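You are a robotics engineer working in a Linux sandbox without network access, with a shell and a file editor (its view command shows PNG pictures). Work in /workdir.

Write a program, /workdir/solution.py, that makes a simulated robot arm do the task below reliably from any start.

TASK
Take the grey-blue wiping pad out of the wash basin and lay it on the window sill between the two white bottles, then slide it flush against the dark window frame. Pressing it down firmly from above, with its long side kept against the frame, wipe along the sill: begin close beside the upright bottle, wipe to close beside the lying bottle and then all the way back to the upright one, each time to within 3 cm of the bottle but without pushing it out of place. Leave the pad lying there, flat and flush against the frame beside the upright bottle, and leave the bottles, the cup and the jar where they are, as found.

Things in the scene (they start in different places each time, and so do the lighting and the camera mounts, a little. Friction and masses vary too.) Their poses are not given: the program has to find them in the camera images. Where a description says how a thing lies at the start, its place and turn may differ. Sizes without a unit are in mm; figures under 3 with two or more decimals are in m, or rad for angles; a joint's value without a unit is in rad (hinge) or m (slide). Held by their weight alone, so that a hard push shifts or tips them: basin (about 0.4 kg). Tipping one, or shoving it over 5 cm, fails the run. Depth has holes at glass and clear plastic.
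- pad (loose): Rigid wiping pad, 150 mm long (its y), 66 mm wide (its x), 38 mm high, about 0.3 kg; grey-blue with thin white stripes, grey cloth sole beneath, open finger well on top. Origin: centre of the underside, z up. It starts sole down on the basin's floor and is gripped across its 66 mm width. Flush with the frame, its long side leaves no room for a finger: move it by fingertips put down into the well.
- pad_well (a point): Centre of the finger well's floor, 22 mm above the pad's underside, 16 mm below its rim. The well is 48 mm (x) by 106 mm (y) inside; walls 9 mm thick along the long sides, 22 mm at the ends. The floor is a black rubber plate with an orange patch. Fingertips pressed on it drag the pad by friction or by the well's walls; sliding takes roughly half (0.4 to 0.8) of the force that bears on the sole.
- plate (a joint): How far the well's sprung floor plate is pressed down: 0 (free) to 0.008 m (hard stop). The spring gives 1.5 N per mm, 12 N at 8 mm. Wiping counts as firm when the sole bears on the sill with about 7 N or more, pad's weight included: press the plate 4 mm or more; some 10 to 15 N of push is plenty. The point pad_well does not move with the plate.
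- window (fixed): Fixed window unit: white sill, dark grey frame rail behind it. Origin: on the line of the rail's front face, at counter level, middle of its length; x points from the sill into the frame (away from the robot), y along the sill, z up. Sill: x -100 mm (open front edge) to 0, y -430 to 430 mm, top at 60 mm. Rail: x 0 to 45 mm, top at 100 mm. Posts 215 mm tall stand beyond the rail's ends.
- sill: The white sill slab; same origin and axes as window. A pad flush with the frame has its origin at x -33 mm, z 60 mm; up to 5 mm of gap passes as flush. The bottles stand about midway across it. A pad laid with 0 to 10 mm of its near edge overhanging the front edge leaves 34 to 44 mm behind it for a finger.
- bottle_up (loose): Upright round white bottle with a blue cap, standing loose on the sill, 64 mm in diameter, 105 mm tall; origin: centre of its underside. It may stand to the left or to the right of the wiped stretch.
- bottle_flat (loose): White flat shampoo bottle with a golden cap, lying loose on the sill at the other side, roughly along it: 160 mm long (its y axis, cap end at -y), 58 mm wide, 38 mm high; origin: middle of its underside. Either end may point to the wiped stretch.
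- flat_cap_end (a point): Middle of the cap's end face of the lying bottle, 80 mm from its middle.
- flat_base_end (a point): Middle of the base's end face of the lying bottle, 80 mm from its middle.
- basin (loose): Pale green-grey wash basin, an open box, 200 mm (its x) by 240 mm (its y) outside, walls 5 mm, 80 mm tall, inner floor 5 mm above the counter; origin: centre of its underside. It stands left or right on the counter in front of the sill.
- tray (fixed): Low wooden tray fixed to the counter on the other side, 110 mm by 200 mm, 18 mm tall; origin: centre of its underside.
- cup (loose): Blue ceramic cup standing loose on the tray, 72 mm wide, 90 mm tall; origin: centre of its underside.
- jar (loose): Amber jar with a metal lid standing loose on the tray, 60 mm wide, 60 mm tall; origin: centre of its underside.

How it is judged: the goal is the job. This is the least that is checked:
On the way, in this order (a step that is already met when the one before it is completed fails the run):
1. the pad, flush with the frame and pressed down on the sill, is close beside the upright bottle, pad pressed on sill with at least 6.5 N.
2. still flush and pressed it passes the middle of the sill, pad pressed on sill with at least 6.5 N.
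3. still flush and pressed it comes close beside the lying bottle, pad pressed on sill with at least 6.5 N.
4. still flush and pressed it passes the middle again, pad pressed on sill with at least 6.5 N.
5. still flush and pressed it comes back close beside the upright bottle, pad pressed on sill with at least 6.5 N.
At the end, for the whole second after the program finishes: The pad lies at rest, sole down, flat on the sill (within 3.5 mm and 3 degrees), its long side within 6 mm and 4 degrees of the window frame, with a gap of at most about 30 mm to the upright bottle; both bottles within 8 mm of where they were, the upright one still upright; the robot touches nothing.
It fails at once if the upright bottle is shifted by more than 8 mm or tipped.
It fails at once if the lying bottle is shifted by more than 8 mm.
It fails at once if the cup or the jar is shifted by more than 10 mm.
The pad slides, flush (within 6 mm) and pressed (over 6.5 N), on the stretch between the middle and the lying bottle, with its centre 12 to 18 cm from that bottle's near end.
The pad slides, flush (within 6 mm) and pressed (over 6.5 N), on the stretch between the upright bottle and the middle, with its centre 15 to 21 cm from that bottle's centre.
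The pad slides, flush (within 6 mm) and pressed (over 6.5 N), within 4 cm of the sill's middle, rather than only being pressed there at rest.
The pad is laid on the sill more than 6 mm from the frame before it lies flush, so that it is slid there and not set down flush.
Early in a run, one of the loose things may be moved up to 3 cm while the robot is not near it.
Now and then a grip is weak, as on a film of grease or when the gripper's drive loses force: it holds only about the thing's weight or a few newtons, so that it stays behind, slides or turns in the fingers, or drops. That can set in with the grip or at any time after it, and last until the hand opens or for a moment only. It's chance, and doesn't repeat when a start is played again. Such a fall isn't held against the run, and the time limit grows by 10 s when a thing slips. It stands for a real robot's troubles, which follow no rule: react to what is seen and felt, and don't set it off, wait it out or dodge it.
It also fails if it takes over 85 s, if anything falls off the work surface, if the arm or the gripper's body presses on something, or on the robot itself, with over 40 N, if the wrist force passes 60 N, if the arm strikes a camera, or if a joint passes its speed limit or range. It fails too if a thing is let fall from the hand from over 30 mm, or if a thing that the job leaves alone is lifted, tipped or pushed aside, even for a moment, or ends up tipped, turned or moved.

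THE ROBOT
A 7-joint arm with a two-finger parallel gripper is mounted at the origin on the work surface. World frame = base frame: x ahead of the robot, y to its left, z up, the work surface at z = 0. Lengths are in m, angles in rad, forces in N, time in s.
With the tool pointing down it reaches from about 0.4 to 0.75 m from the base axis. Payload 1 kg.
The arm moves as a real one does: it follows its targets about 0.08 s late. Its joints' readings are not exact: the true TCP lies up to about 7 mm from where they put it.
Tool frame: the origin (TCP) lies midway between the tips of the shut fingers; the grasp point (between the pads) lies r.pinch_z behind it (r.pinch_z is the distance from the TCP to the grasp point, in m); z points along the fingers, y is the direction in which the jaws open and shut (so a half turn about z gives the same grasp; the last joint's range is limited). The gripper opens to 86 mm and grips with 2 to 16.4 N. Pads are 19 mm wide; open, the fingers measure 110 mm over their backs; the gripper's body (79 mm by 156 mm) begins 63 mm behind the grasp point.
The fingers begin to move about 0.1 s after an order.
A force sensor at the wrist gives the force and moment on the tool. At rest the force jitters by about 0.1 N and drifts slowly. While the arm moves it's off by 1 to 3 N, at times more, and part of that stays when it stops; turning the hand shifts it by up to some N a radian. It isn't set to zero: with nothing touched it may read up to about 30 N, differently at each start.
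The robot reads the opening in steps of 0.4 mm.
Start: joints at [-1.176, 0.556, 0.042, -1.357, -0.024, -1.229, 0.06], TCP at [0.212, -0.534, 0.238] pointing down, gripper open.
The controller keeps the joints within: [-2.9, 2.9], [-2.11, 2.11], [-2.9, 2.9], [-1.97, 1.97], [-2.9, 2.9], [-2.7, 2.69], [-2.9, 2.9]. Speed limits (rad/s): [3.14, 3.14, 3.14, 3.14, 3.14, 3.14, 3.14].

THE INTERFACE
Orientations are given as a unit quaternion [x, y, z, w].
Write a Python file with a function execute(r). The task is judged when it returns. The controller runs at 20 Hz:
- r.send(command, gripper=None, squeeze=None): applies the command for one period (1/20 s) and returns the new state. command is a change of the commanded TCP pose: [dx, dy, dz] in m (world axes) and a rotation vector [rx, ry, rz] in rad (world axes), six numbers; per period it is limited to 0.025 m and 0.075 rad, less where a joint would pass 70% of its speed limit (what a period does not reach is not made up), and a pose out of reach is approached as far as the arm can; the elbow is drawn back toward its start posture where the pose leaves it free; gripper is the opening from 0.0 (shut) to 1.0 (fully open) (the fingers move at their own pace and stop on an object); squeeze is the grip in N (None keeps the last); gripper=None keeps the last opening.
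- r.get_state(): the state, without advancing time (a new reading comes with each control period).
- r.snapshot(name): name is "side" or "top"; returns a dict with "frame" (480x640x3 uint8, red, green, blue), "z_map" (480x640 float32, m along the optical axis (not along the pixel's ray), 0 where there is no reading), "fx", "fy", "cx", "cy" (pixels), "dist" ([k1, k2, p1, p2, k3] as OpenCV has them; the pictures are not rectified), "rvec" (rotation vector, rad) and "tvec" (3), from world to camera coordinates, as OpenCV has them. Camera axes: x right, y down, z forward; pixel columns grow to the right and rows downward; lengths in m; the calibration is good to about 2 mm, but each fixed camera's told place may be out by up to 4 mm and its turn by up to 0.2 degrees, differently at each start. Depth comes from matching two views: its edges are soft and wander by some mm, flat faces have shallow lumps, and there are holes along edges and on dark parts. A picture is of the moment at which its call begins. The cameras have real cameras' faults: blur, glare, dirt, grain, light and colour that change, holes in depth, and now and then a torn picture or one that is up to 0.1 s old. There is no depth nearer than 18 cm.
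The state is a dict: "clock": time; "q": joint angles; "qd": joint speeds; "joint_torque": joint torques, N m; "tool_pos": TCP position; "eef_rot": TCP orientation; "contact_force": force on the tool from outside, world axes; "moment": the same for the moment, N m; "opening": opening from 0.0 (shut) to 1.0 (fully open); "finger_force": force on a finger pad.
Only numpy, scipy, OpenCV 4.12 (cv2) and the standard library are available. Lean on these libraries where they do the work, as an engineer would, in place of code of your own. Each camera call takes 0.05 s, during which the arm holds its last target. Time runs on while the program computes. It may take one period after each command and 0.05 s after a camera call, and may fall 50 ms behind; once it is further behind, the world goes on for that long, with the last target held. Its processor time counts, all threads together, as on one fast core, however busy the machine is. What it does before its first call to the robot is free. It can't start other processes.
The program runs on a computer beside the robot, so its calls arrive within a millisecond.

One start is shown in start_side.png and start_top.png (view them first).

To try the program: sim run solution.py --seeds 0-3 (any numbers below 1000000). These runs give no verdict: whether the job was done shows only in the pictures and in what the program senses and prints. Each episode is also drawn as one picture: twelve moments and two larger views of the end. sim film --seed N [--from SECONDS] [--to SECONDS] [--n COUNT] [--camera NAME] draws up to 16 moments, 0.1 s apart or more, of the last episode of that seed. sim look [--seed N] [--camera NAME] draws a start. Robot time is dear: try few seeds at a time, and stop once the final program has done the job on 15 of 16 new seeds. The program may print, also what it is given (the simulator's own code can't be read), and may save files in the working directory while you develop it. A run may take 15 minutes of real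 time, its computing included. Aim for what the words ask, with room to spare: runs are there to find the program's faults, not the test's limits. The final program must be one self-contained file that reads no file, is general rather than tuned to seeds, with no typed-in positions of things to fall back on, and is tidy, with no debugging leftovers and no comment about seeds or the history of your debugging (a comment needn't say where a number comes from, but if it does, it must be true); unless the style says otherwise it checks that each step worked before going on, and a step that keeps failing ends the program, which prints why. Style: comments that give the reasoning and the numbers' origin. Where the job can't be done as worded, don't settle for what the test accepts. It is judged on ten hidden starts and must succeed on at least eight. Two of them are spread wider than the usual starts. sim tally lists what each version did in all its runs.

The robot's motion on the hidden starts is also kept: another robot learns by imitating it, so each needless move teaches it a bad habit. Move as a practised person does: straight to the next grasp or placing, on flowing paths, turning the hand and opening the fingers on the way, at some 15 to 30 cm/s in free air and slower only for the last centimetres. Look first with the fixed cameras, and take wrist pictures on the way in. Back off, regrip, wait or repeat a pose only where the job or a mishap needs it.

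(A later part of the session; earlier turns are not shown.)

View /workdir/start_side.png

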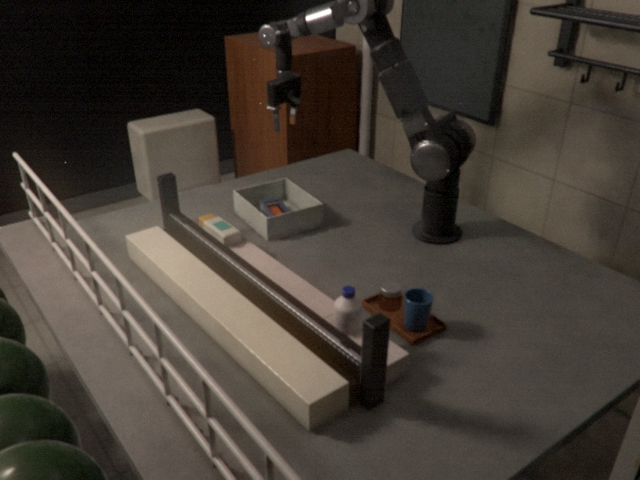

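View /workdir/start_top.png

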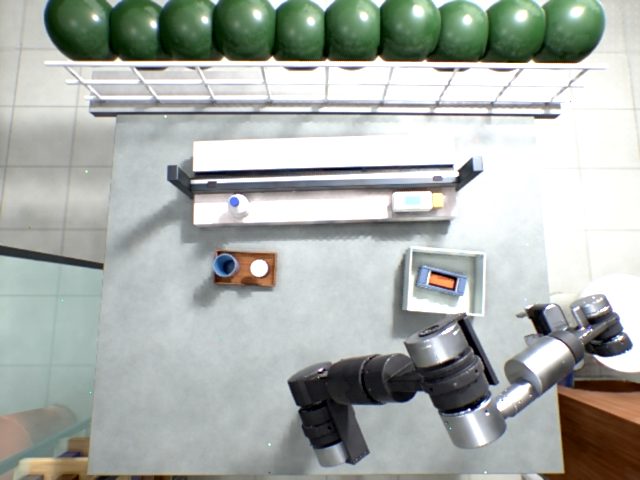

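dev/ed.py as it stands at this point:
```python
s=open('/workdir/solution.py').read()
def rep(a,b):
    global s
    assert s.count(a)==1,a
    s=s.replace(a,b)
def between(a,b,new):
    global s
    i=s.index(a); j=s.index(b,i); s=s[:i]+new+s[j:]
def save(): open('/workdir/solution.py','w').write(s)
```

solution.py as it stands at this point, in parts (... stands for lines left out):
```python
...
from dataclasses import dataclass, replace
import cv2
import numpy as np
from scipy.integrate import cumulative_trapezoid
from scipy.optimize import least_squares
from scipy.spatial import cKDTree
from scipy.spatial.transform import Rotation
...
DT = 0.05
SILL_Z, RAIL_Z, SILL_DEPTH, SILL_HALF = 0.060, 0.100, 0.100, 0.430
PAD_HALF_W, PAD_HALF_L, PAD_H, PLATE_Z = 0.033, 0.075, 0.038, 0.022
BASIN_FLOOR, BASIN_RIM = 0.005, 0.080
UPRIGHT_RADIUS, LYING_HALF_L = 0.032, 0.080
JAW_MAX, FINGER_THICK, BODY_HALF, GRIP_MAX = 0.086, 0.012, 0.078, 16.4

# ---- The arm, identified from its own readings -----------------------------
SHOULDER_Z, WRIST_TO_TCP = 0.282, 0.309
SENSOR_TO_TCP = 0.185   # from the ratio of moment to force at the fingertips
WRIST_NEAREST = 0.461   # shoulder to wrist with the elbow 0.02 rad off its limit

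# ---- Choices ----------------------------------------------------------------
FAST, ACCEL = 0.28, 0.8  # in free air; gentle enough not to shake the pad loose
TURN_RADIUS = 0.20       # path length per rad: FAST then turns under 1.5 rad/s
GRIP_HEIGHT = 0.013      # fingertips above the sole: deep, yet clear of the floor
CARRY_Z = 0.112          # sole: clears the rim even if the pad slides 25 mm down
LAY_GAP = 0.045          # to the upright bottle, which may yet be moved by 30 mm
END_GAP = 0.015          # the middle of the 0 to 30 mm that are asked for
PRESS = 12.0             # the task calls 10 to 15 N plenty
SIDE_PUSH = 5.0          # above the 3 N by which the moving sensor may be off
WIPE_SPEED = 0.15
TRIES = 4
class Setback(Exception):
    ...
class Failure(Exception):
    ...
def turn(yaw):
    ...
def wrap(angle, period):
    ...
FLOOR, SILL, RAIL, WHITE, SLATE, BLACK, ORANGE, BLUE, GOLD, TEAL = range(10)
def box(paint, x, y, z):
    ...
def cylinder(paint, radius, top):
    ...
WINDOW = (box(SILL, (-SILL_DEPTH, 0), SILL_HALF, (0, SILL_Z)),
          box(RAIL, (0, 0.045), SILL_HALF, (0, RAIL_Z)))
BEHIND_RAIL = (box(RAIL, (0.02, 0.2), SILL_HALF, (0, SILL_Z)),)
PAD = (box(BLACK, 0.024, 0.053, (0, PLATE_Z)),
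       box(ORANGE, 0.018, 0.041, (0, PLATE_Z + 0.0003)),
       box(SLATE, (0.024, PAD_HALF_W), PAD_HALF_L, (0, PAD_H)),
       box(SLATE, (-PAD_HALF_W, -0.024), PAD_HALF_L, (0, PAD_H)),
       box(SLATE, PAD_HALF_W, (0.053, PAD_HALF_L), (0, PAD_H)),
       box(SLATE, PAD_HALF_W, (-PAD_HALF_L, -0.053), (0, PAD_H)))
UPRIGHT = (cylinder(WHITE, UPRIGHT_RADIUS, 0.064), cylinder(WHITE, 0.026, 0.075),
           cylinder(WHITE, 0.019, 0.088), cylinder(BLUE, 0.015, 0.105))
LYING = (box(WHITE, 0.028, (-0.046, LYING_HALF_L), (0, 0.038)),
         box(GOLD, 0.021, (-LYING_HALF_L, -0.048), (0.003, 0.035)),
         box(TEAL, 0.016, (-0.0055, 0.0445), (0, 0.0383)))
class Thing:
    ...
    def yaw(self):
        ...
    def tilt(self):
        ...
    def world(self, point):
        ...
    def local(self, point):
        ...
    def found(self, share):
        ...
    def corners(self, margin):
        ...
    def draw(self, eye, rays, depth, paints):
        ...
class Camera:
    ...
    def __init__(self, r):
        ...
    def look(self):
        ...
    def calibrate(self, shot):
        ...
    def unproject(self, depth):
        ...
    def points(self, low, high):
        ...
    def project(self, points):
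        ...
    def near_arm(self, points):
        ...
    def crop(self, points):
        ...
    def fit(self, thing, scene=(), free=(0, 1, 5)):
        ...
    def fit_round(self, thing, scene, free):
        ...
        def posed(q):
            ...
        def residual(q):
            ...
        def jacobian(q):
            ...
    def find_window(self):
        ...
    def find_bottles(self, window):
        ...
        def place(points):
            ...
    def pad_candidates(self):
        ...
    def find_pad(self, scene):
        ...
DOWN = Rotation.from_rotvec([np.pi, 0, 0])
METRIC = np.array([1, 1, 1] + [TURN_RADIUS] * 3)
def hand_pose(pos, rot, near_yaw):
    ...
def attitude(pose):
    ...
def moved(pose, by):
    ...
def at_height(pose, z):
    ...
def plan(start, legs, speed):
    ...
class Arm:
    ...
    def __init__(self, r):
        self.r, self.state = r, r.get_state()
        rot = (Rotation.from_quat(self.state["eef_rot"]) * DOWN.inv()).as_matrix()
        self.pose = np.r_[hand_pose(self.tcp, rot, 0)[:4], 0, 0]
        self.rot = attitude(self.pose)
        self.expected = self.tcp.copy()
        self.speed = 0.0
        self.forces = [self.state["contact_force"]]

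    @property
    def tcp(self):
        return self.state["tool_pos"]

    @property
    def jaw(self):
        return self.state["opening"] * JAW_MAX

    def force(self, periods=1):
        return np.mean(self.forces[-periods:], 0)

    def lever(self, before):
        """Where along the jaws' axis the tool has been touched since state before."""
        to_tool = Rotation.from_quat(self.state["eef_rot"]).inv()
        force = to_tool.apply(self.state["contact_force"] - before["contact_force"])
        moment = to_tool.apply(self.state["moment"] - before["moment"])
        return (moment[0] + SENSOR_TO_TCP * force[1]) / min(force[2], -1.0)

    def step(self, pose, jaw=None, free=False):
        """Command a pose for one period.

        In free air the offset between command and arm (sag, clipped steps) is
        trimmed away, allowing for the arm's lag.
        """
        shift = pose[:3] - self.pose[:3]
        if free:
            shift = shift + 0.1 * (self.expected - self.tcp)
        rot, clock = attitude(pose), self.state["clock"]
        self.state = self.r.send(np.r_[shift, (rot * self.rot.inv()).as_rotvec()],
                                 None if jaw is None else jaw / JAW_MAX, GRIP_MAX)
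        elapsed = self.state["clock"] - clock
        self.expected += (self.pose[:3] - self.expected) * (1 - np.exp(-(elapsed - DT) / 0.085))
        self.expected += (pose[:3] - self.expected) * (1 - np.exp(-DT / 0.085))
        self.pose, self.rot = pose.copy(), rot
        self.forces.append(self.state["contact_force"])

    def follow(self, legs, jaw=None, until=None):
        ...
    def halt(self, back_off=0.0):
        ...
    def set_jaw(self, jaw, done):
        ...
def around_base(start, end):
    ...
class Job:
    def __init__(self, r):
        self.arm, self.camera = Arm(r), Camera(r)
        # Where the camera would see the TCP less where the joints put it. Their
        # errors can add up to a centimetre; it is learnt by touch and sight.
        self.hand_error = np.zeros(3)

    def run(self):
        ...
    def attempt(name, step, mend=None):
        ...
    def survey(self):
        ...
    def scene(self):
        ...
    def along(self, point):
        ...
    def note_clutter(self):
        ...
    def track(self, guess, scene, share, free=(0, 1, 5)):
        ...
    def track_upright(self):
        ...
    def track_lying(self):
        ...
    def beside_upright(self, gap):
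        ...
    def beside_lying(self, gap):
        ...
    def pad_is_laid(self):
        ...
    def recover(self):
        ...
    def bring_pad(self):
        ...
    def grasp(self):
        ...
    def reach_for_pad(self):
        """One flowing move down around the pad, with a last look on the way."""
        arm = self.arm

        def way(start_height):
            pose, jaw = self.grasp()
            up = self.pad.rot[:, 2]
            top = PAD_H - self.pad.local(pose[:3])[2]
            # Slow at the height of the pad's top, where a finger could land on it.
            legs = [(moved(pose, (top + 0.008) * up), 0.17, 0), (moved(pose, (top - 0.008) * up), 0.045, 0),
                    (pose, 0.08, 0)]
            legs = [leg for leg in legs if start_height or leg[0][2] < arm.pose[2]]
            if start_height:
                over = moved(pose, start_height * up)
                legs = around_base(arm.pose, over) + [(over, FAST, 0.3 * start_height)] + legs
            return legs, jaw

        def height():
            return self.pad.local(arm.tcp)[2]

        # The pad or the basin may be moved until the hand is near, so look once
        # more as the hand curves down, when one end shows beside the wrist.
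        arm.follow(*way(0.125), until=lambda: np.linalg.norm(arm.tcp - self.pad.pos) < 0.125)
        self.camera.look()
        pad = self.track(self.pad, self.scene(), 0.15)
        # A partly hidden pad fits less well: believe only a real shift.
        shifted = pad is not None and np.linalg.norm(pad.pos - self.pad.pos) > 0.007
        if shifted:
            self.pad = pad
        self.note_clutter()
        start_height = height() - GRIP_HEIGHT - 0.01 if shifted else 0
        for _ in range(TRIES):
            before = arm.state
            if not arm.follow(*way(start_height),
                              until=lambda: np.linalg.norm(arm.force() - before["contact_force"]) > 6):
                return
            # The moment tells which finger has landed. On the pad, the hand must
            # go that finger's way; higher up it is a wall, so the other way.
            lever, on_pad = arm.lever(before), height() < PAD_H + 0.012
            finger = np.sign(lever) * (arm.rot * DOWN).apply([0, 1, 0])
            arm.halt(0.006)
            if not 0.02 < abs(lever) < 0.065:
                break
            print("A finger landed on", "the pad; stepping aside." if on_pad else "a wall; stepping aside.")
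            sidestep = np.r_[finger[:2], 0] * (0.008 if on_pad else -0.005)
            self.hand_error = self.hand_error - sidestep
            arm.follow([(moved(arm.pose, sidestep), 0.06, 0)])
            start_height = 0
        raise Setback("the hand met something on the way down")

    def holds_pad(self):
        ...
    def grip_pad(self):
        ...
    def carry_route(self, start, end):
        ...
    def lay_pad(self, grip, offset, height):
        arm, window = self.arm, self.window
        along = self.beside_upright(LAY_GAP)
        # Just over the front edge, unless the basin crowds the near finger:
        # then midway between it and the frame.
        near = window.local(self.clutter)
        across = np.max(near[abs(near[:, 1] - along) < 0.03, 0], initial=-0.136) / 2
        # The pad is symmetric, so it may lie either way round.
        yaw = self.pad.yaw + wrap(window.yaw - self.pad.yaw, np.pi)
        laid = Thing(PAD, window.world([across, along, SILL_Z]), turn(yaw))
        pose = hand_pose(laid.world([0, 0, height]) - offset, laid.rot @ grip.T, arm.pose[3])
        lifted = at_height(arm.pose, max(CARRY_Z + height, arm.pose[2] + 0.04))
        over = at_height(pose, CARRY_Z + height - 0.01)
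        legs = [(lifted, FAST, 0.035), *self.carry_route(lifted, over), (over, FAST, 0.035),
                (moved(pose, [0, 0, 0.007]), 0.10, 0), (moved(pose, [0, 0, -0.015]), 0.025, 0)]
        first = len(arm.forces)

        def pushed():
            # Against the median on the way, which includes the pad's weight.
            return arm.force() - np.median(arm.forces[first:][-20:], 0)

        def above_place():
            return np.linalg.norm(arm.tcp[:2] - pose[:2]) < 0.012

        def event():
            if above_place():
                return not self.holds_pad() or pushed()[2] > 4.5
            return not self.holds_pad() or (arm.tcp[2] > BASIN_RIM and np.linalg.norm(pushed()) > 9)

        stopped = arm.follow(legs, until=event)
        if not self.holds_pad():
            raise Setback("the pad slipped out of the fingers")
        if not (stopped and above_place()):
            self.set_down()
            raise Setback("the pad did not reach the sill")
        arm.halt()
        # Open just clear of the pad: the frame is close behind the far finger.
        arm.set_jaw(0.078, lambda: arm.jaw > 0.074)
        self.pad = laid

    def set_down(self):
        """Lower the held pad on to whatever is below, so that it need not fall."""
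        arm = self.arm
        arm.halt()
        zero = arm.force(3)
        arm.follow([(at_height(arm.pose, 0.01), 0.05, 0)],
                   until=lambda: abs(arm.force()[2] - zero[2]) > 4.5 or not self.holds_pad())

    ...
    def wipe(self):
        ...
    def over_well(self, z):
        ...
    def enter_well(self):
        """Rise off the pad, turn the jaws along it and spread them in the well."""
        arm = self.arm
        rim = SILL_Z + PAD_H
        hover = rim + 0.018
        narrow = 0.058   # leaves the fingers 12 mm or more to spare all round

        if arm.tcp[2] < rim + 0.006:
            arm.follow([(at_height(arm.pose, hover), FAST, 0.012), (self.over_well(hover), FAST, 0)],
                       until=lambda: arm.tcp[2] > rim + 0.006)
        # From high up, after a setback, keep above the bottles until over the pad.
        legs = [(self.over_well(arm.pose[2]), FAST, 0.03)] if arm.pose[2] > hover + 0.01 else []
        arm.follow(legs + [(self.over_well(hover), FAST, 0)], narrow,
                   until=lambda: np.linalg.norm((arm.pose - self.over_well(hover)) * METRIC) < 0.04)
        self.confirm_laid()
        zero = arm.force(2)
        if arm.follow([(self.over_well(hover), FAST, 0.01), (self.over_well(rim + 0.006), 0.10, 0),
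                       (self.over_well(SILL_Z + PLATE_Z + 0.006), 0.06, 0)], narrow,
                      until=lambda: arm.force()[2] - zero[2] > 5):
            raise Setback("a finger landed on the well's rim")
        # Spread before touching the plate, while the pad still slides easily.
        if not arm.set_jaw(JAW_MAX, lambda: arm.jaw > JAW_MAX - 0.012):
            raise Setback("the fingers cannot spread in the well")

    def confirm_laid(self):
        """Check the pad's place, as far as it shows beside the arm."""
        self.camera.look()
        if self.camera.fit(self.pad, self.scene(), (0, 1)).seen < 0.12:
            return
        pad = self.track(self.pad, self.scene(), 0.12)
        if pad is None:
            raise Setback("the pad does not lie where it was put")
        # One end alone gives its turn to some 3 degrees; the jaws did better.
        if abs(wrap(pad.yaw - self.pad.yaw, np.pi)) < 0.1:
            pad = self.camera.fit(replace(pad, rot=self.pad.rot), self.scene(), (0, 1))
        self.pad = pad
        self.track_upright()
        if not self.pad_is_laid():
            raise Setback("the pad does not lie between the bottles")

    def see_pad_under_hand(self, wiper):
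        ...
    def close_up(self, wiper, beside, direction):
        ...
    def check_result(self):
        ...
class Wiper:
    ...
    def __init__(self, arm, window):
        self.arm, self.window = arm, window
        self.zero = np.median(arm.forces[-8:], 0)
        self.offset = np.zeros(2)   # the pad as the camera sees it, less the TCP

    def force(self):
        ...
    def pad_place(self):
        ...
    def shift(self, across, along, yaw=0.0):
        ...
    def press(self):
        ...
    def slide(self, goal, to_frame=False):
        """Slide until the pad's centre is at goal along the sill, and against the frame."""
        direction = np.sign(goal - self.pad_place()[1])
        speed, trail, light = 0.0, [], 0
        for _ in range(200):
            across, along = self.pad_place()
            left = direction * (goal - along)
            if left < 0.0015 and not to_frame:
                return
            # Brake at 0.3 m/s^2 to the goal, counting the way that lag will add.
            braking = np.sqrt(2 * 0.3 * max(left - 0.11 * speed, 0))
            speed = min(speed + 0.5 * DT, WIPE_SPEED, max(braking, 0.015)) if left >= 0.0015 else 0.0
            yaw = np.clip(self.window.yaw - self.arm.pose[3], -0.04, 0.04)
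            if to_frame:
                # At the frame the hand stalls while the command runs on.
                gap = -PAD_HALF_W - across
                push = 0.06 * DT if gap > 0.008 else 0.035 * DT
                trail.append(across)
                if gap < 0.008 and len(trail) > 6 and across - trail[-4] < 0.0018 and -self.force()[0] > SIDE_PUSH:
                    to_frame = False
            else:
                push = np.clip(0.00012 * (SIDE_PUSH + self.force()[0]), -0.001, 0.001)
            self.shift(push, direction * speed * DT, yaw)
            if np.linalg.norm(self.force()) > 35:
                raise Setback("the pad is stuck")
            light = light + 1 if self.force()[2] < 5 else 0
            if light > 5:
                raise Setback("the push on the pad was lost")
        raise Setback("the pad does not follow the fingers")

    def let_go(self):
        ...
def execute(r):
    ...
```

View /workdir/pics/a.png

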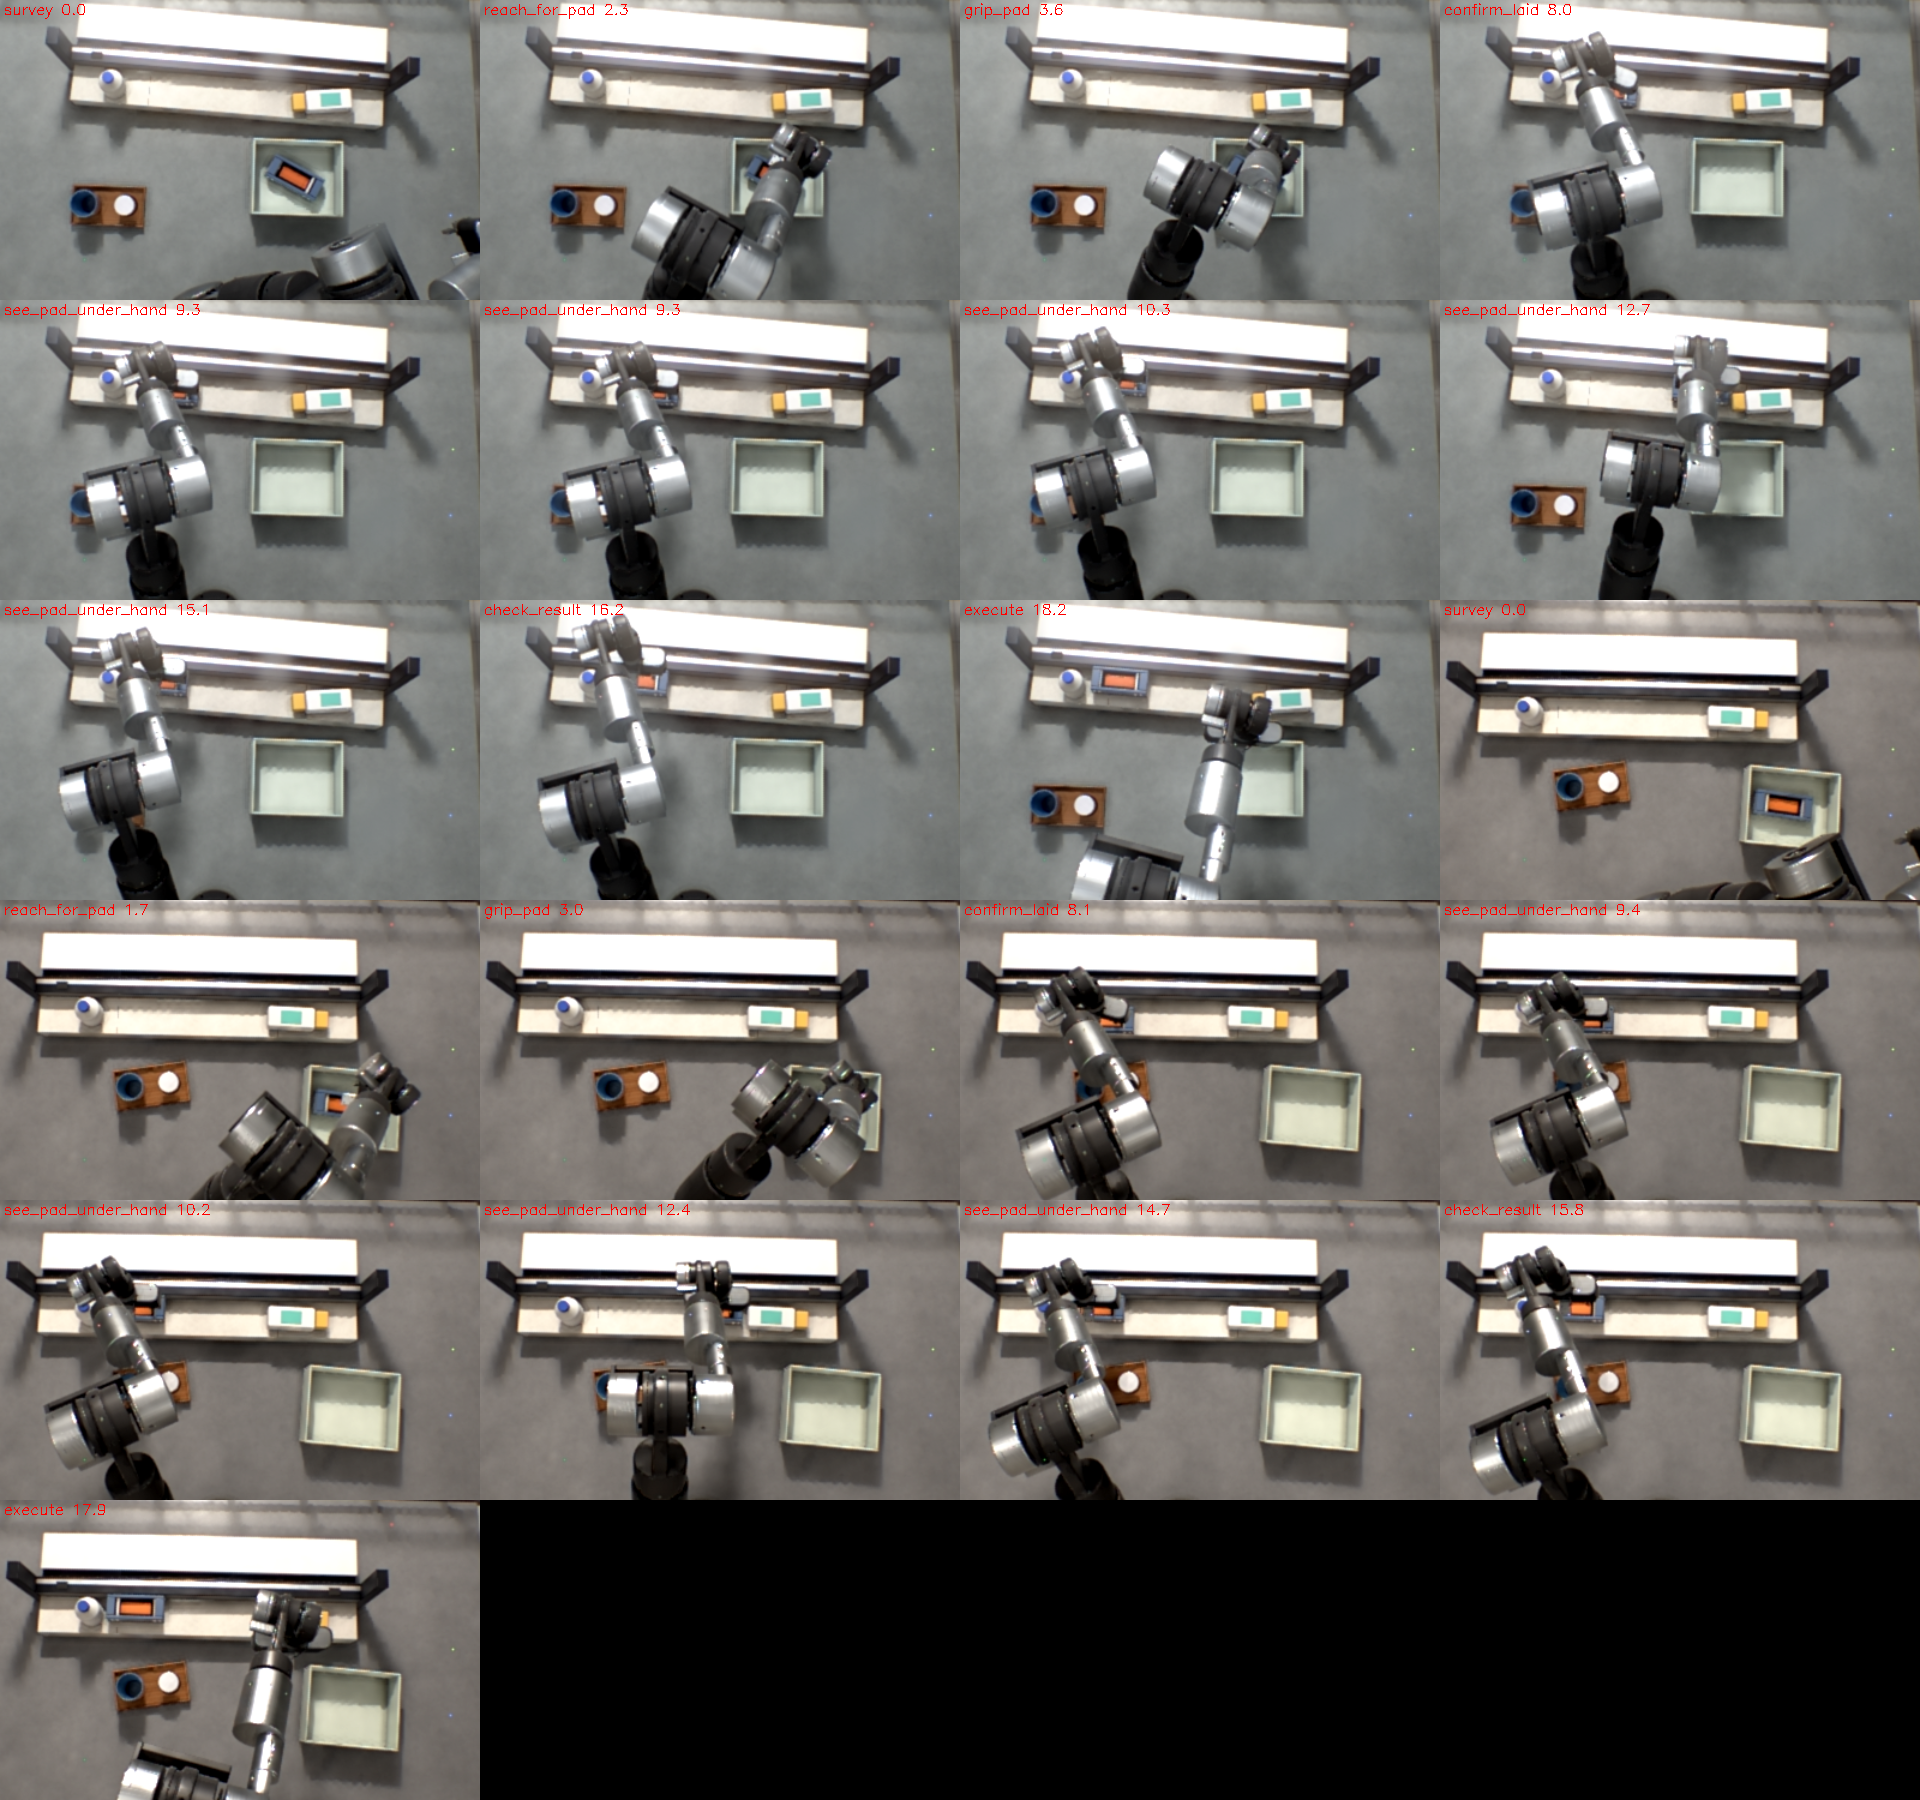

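```bash
cd /workdir/dev; python3 - <<'E'
from ed import *
rep('''SENSOR_TO_TCP = 0.185 ''','''REACH_ERROR = 0.006     # the camera sees the hand this much further out, on average
SENSOR_TO_TCP = 0.185 ''')
rep("identified from its own readings -----------------------------","as measured in trial runs ------------------------------------")
rep('''        return self.state["tool_pos"]
''','''        pos = self.state["tool_pos"]
        return pos + REACH_ERROR * np.r_[pos[:2], 0] / np.hypot(*pos[:2])
''')
rep('''        self.r, self.state = r, r.get_state()
''','''        self.r, self.states = r, [r.get_state()]
''')
rep('''        self.forces = [self.state["contact_force"]]

''','''
    @property
    def state(self):
        return self.states[-1]

''')
between("    def force(self, periods","    def step(self",'''    def force(self, periods=1, key="contact_force"):
        """The sensor's median over the last periods."""
        return np.median([state[key] for state in self.states[-periods:]], 0)

    def jolt(self, key="contact_force"):
        """The sensor's change against the last 0.7 s, which is free of its drift."""
        return self.state[key] - self.force(14, key)

    def lever(self):
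        """Where along the jaws' axis the tool has just been touched from below."""
        force, moment = Rotation.from_quat(self.state["eef_rot"]).inv().apply([self.jolt(), self.jolt("moment")])
        return (moment[0] + SENSOR_TO_TCP * force[1]) / min(force[2], -1.0)

''')
rep('''        self.state = self.r.send(np.r_[shift, (rot * self.rot.inv()).as_rotvec()],
                                 None if jaw is None else jaw / JAW_MAX, GRIP_MAX)''','''        self.states.append(self.r.send(np.r_[shift, (rot * self.rot.inv()).as_rotvec()],
                                       None if jaw is None else jaw / JAW_MAX, GRIP_MAX))''')
rep('''        self.forces.append(self.state["contact_force"])
''','')
rep('''            before = arm.state
            if not arm.follow(*way(start_height),
                              until=lambda: np.linalg.norm(arm.force() - before["contact_force"]) > 6):''','''            if not arm.follow(*way(start_height), until=lambda: np.linalg.norm(arm.jolt()) > 6):''')
rep("arm.lever(before)","arm.lever()")
between("        first = len(arm.forces)","        def above_place","\n")
rep("pushed()[2] > 4.5","arm.jolt()[2] > 4.5"); rep("np.linalg.norm(pushed()) > 9","np.linalg.norm(arm.jolt()) > 9")
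rep('''        zero = arm.force(3)
        arm.follow([(at_height(arm.pose, 0.01), 0.05, 0)],
                   until=lambda: abs(arm.force()[2] - zero[2]) > 4.5 or not self.holds_pad())''','''        arm.follow([(at_height(arm.pose, 0.01), 0.05, 0)],
                   until=lambda: arm.jolt()[2] > 4.5 or not self.holds_pad())''')
rep("        zero = arm.force(2)\n",""); rep("arm.force()[2] - zero[2] > 5","arm.jolt()[2] > 5")
rep("np.median(arm.forces[-8:], 0)","arm.force(8)")
rep('''            if left < 0.0015 and not to_frame:
                return
''','''            if left < 0.0015 and not to_frame:
                return
            if to_frame:
                left -= 0.003   # it creeps on by this much as the push on the frame eases
''')
rep('''                    to_frame = False
''','''                    to_frame, goal = False, goal - 0.003 * direction
''')
rep("        # errors can add up to a centimetre; it is learnt by touch and sight.","        # errors leave some mm in each run; it is learnt by touch and sight.")
rep('''        if self.camera.fit(self.pad, self.scene(), (0, 1)).seen < 0.12:
            return
        pad = self.track(self.pad, self.scene(), 0.12)''','''        if self.camera.fit(self.pad, self.scene(), (0, 1)).seen < 0.1:
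            return
        pad = self.track(self.pad, self.scene(), 0.07)''')
save()
E
cd ..; cat > dev/mkdrop.sh <<'E'
# usage: mkdrop.sh name python-condition (p = TCP in the window frame, n = ticks since the lift began)
cat solution.py dev/wrap.py > dev/$1.py
cat >> dev/$1.py <<F
_st={'n':0,'k':0}
def HOOK(L,g):
    f=sys._getframe(1)
    while f and f.f_code.co_name!='lay_pad': f=f.f_back
    if f is None: return g
    job=f.f_locals['self']; p=job.window.local(job.arm.tcp); d=np.linalg.norm((job.arm.tcp-job.basin_spot)[:2])
    if _st['k']==0 and ($2): _st['k']=1; print('DROP at',p*1e3)
    if _st['k']==1: _st['k']=2; return 0.9
    if _st['k']==2 and job.arm.jaw>.069: _st['k']=3; return 0.0
    return g
F
E
sh dev/mkdrop.sh dropA "p[2]>.05"; sh dev/mkdrop.sh dropB "d>.04";sh dev/mkdrop.sh dropC "d>.16"; sh dev/mkdrop.sh dropD "p[0]>-.1"
(sim run dev/dropA.py --seeds 25 & sim run dev/dropB.py --seeds 26 & sim run dev/dropC.py --seeds 23 & sim run dev/dropD.py --seeds 24 & wait)
```

```text
seed 23: ran (23.32 s, 0.23 s of it while the program computed)
  peaks (forces smoothed over 0.04 s; joint_speed as a share of its limit): {'wrist_N': 57.24, 'joint_speed': 0.45}
  printed:
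    DROP at [-180.9  -53.9  121.7]
    laying the pad on the sill: the pad slipped out of the fingers
    laying the pad on the sill: the hand met something on the way down
    A finger landed on a wall; stepping aside.
    A finger landed on a wall; stepping aside.
    A finger landed on a wall; stepping aside.
    A finger landed on the pad; stepping aside.
    laying the pad on the sill: the hand met something on the way down
    laying the pad on the sill: the hand met something on the way down
    Stopped laying the pad on the sill failed 4 times
    data/run_221003_16497.pkl t=22.0 pad0 [ 386.6 -214.6]
    2.3 pad [-258.2 -200.4] d[0.2 0. ] 0.22/0.95 | 3.6 pad None | 3.6 up [-55.3 311.4] d[-0.  0.] 0.97/0.97 | 5.4 pad None | 9.3 pad None | 10.5 pad None | 14.2 pad None | 17.2 pad None | 20.9 pad [-144.3   13.1] d[-0.9  0.5] 0.19/0.97
seed 23 drawn, picture: /workdir/pics/film_20_23.png
1 run
seed 24: ran (22.4 s, 0.25 s of it while the program computed)
  peaks (forces smoothed over 0.04 s; joint_speed as a share of its limit): {'wrist_N': 21.45, 'joint_speed': 0.29}
  printed:
    DROP at [-96.8  57.9 113. ]
    laying the pad on the sill: the pad slipped out of the fingers
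    Done: the pad lies -2 mm from the frame and 18 mm from the upright bottle.
    data/run_221003_16504.pkl t=18.9 pad0 [ 333.2 -316.4]
    1.7 pad [-275.4 -397.8] d[0. 0.] 0.40/0.94 | 3.0 pad None | 3.0 up [-50.1 281.7] d[-0.5 -0.5] 0.98/0.92 | 6.2 pad None | 11.1 pad [-79.  109.6] d[0.7 0.5] 0.34/0.92 | 11.1 up None | 12.3 pad [-81.1 109.1] d[ 0. -0.] 0.12/0.95 | 13.4 pad [-34.1 160.9] d[0.2 2.8] 0.15/0.95 | 13.4 ly [ -53.7 -264.8] d[0. 0.] 0.99/0.97 | 15.6 pad [-32.6 -94.1] d[ 0. -0.] 0.07/0.99 | 15.6 up [-49.6 282.7] d[0.5 1. ] 0.96/0.92 | 17.9 pad [-33.5 157.4] d[-0.3 -2.3] 0.14/0.93 | 18.9 pad [-31.3 157.6] d[2.2 0.2] 0.33/0.86
    slide: press(2*ff) min 9.9 max 25.3 q4 min -1.929 q7 max 1.94
    CLEAR VIEW: frame gap -0.4 bottle gap 17.2 yaw -0.0 seen 0.98 match 0.96; up moved [-0.3 -1.9]; lying moved [-0.4  0.1] 0.03
seed 24 drawn, picture: /workdir/pics/film_22_24.png
1 run
seed 26: ran (24.5 s, 0.2 s of it while the program computed)
  peaks (forces smoothed over 0.04 s; joint_speed as a share of its limit): {'wrist_N': 51.65, 'joint_speed': 0.25}
  printed:
    DROP at [-254.3  266.9  127.9]
    laying the pad on the sill: the pad slipped out of the fingers
    A finger landed on a wall; stepping aside.
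    A finger landed on a wall; stepping aside.
    A finger landed on the pad; stepping aside.
    A finger landed on the pad; stepping aside.
    laying the pad on the sill: the hand met something on the way down
    laying the pad on the sill: the pad slipped out of the fingers
    Stopped the pad is not to be found lying with its well upward
    data/run_221003_16503.pkl t=22.1 pad0 [308.4 286.1]
    4.4 pad [-277.  316.] d[0. 0.] 0.38/0.94 | 5.7 pad [-279.7  315.3] d[-1.9  1. ] 0.30/0.96 | 5.7 up [ -54.9 -294.2] d[ 0.9 -1.2] 0.90/0.96 | 7.0 pad None | 10.8 pad [-227.9  281.7] d[-0.1 -0.1] 0.25/0.89 | 14.0 pad None | 17.6 pad [-203.   280.7] d[-0. -0.] 0.31/0.86 | 18.9 pad None | 18.9 up [ -54.9 -294.2] d[0. 0.] 0.94/0.90 | 20.1 pad None
    CLEAR VIEW: frame gap 172.8 bottle gap 465.3 yaw -0.2 seen 0.00 match 0.00; up moved [0.  0.6]; lying moved [-2.1 -5. ] 0.18
seed 25: ran (22.38 s, 0.18 s of it while the program computed)
  peaks (forces smoothed over 0.04 s; joint_speed as a share of its limit): {'wrist_N': 22.61, 'joint_speed': 0.4}
  printed:
    DROP at [-274.5 -387.9   57.7]
    laying the pad on the sill: the pad slipped out of the fingers
    Done: the pad lies -2 mm from the frame and 16 mm from the upright bottle.
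    data/run_221003_16499.pkl t=19.0 pad0 [ 375.4 -378.2]
    1.5 pad [-273.6 -390.2] d[-1.6 -0.4] 0.41/0.98 | 2.9 pad None | 2.9 up [-51.4 295.1] d[-1.5  1. ] 0.97/0.93 | 4.0 pad [-270.8 -391.1] d[ 3.6 -1.4] 0.46/0.96 | 4.4 pad [-271.9 -391.6] d[-1.1 -0.5] 0.39/0.95 | 5.7 pad None | 5.7 up [-50.7 294.9] d[ 0.7 -0.3] 0.96/0.97 | 10.7 pad [-67.2 139.9] d[ 0.7 -3. ] 0.14/0.97 | 10.7 up [-50.5 294.9] d[0.2 0. ] 0.60/0.93 | 12.1 pad [-70.7 138.8] d[ 0.6 -2.4] 0.12/0.98 | 13.0 pad [-30.5 170.5] d[ 3.6 -0.6] 0.15/0.98 | 13.0 ly [ -52.7 -286.4] d[0.2 0.3] 0.99/0.99 | 15.4 pad None | 15.4 up [-50.2 294.8] d[ 0.3 -0.1] 0.99/0.93 | 17.9 pad [-31.6 171.6] d[-1.2 -0.4] 0.14/0.99 | 19.0 pad [-31.3 171.6] d[ 0.3 -0. ] 0.28/0.98
    slide: press(2*ff) min 8.8 max 25.7 q4 min -1.775 q7 max 1.88
    CLEAR VIEW: frame gap -1.2 bottle gap 17.0 yaw 0.9 seen 0.99 match 0.99; up moved [0. 0.]; lying moved [-0.5  0.6] 0.87
seed 26 drawn, picture: /workdir/pics/film_21_26.png
1 run
seed 25 drawn, picture: /workdir/pics/film_23_25.png
1 run
```

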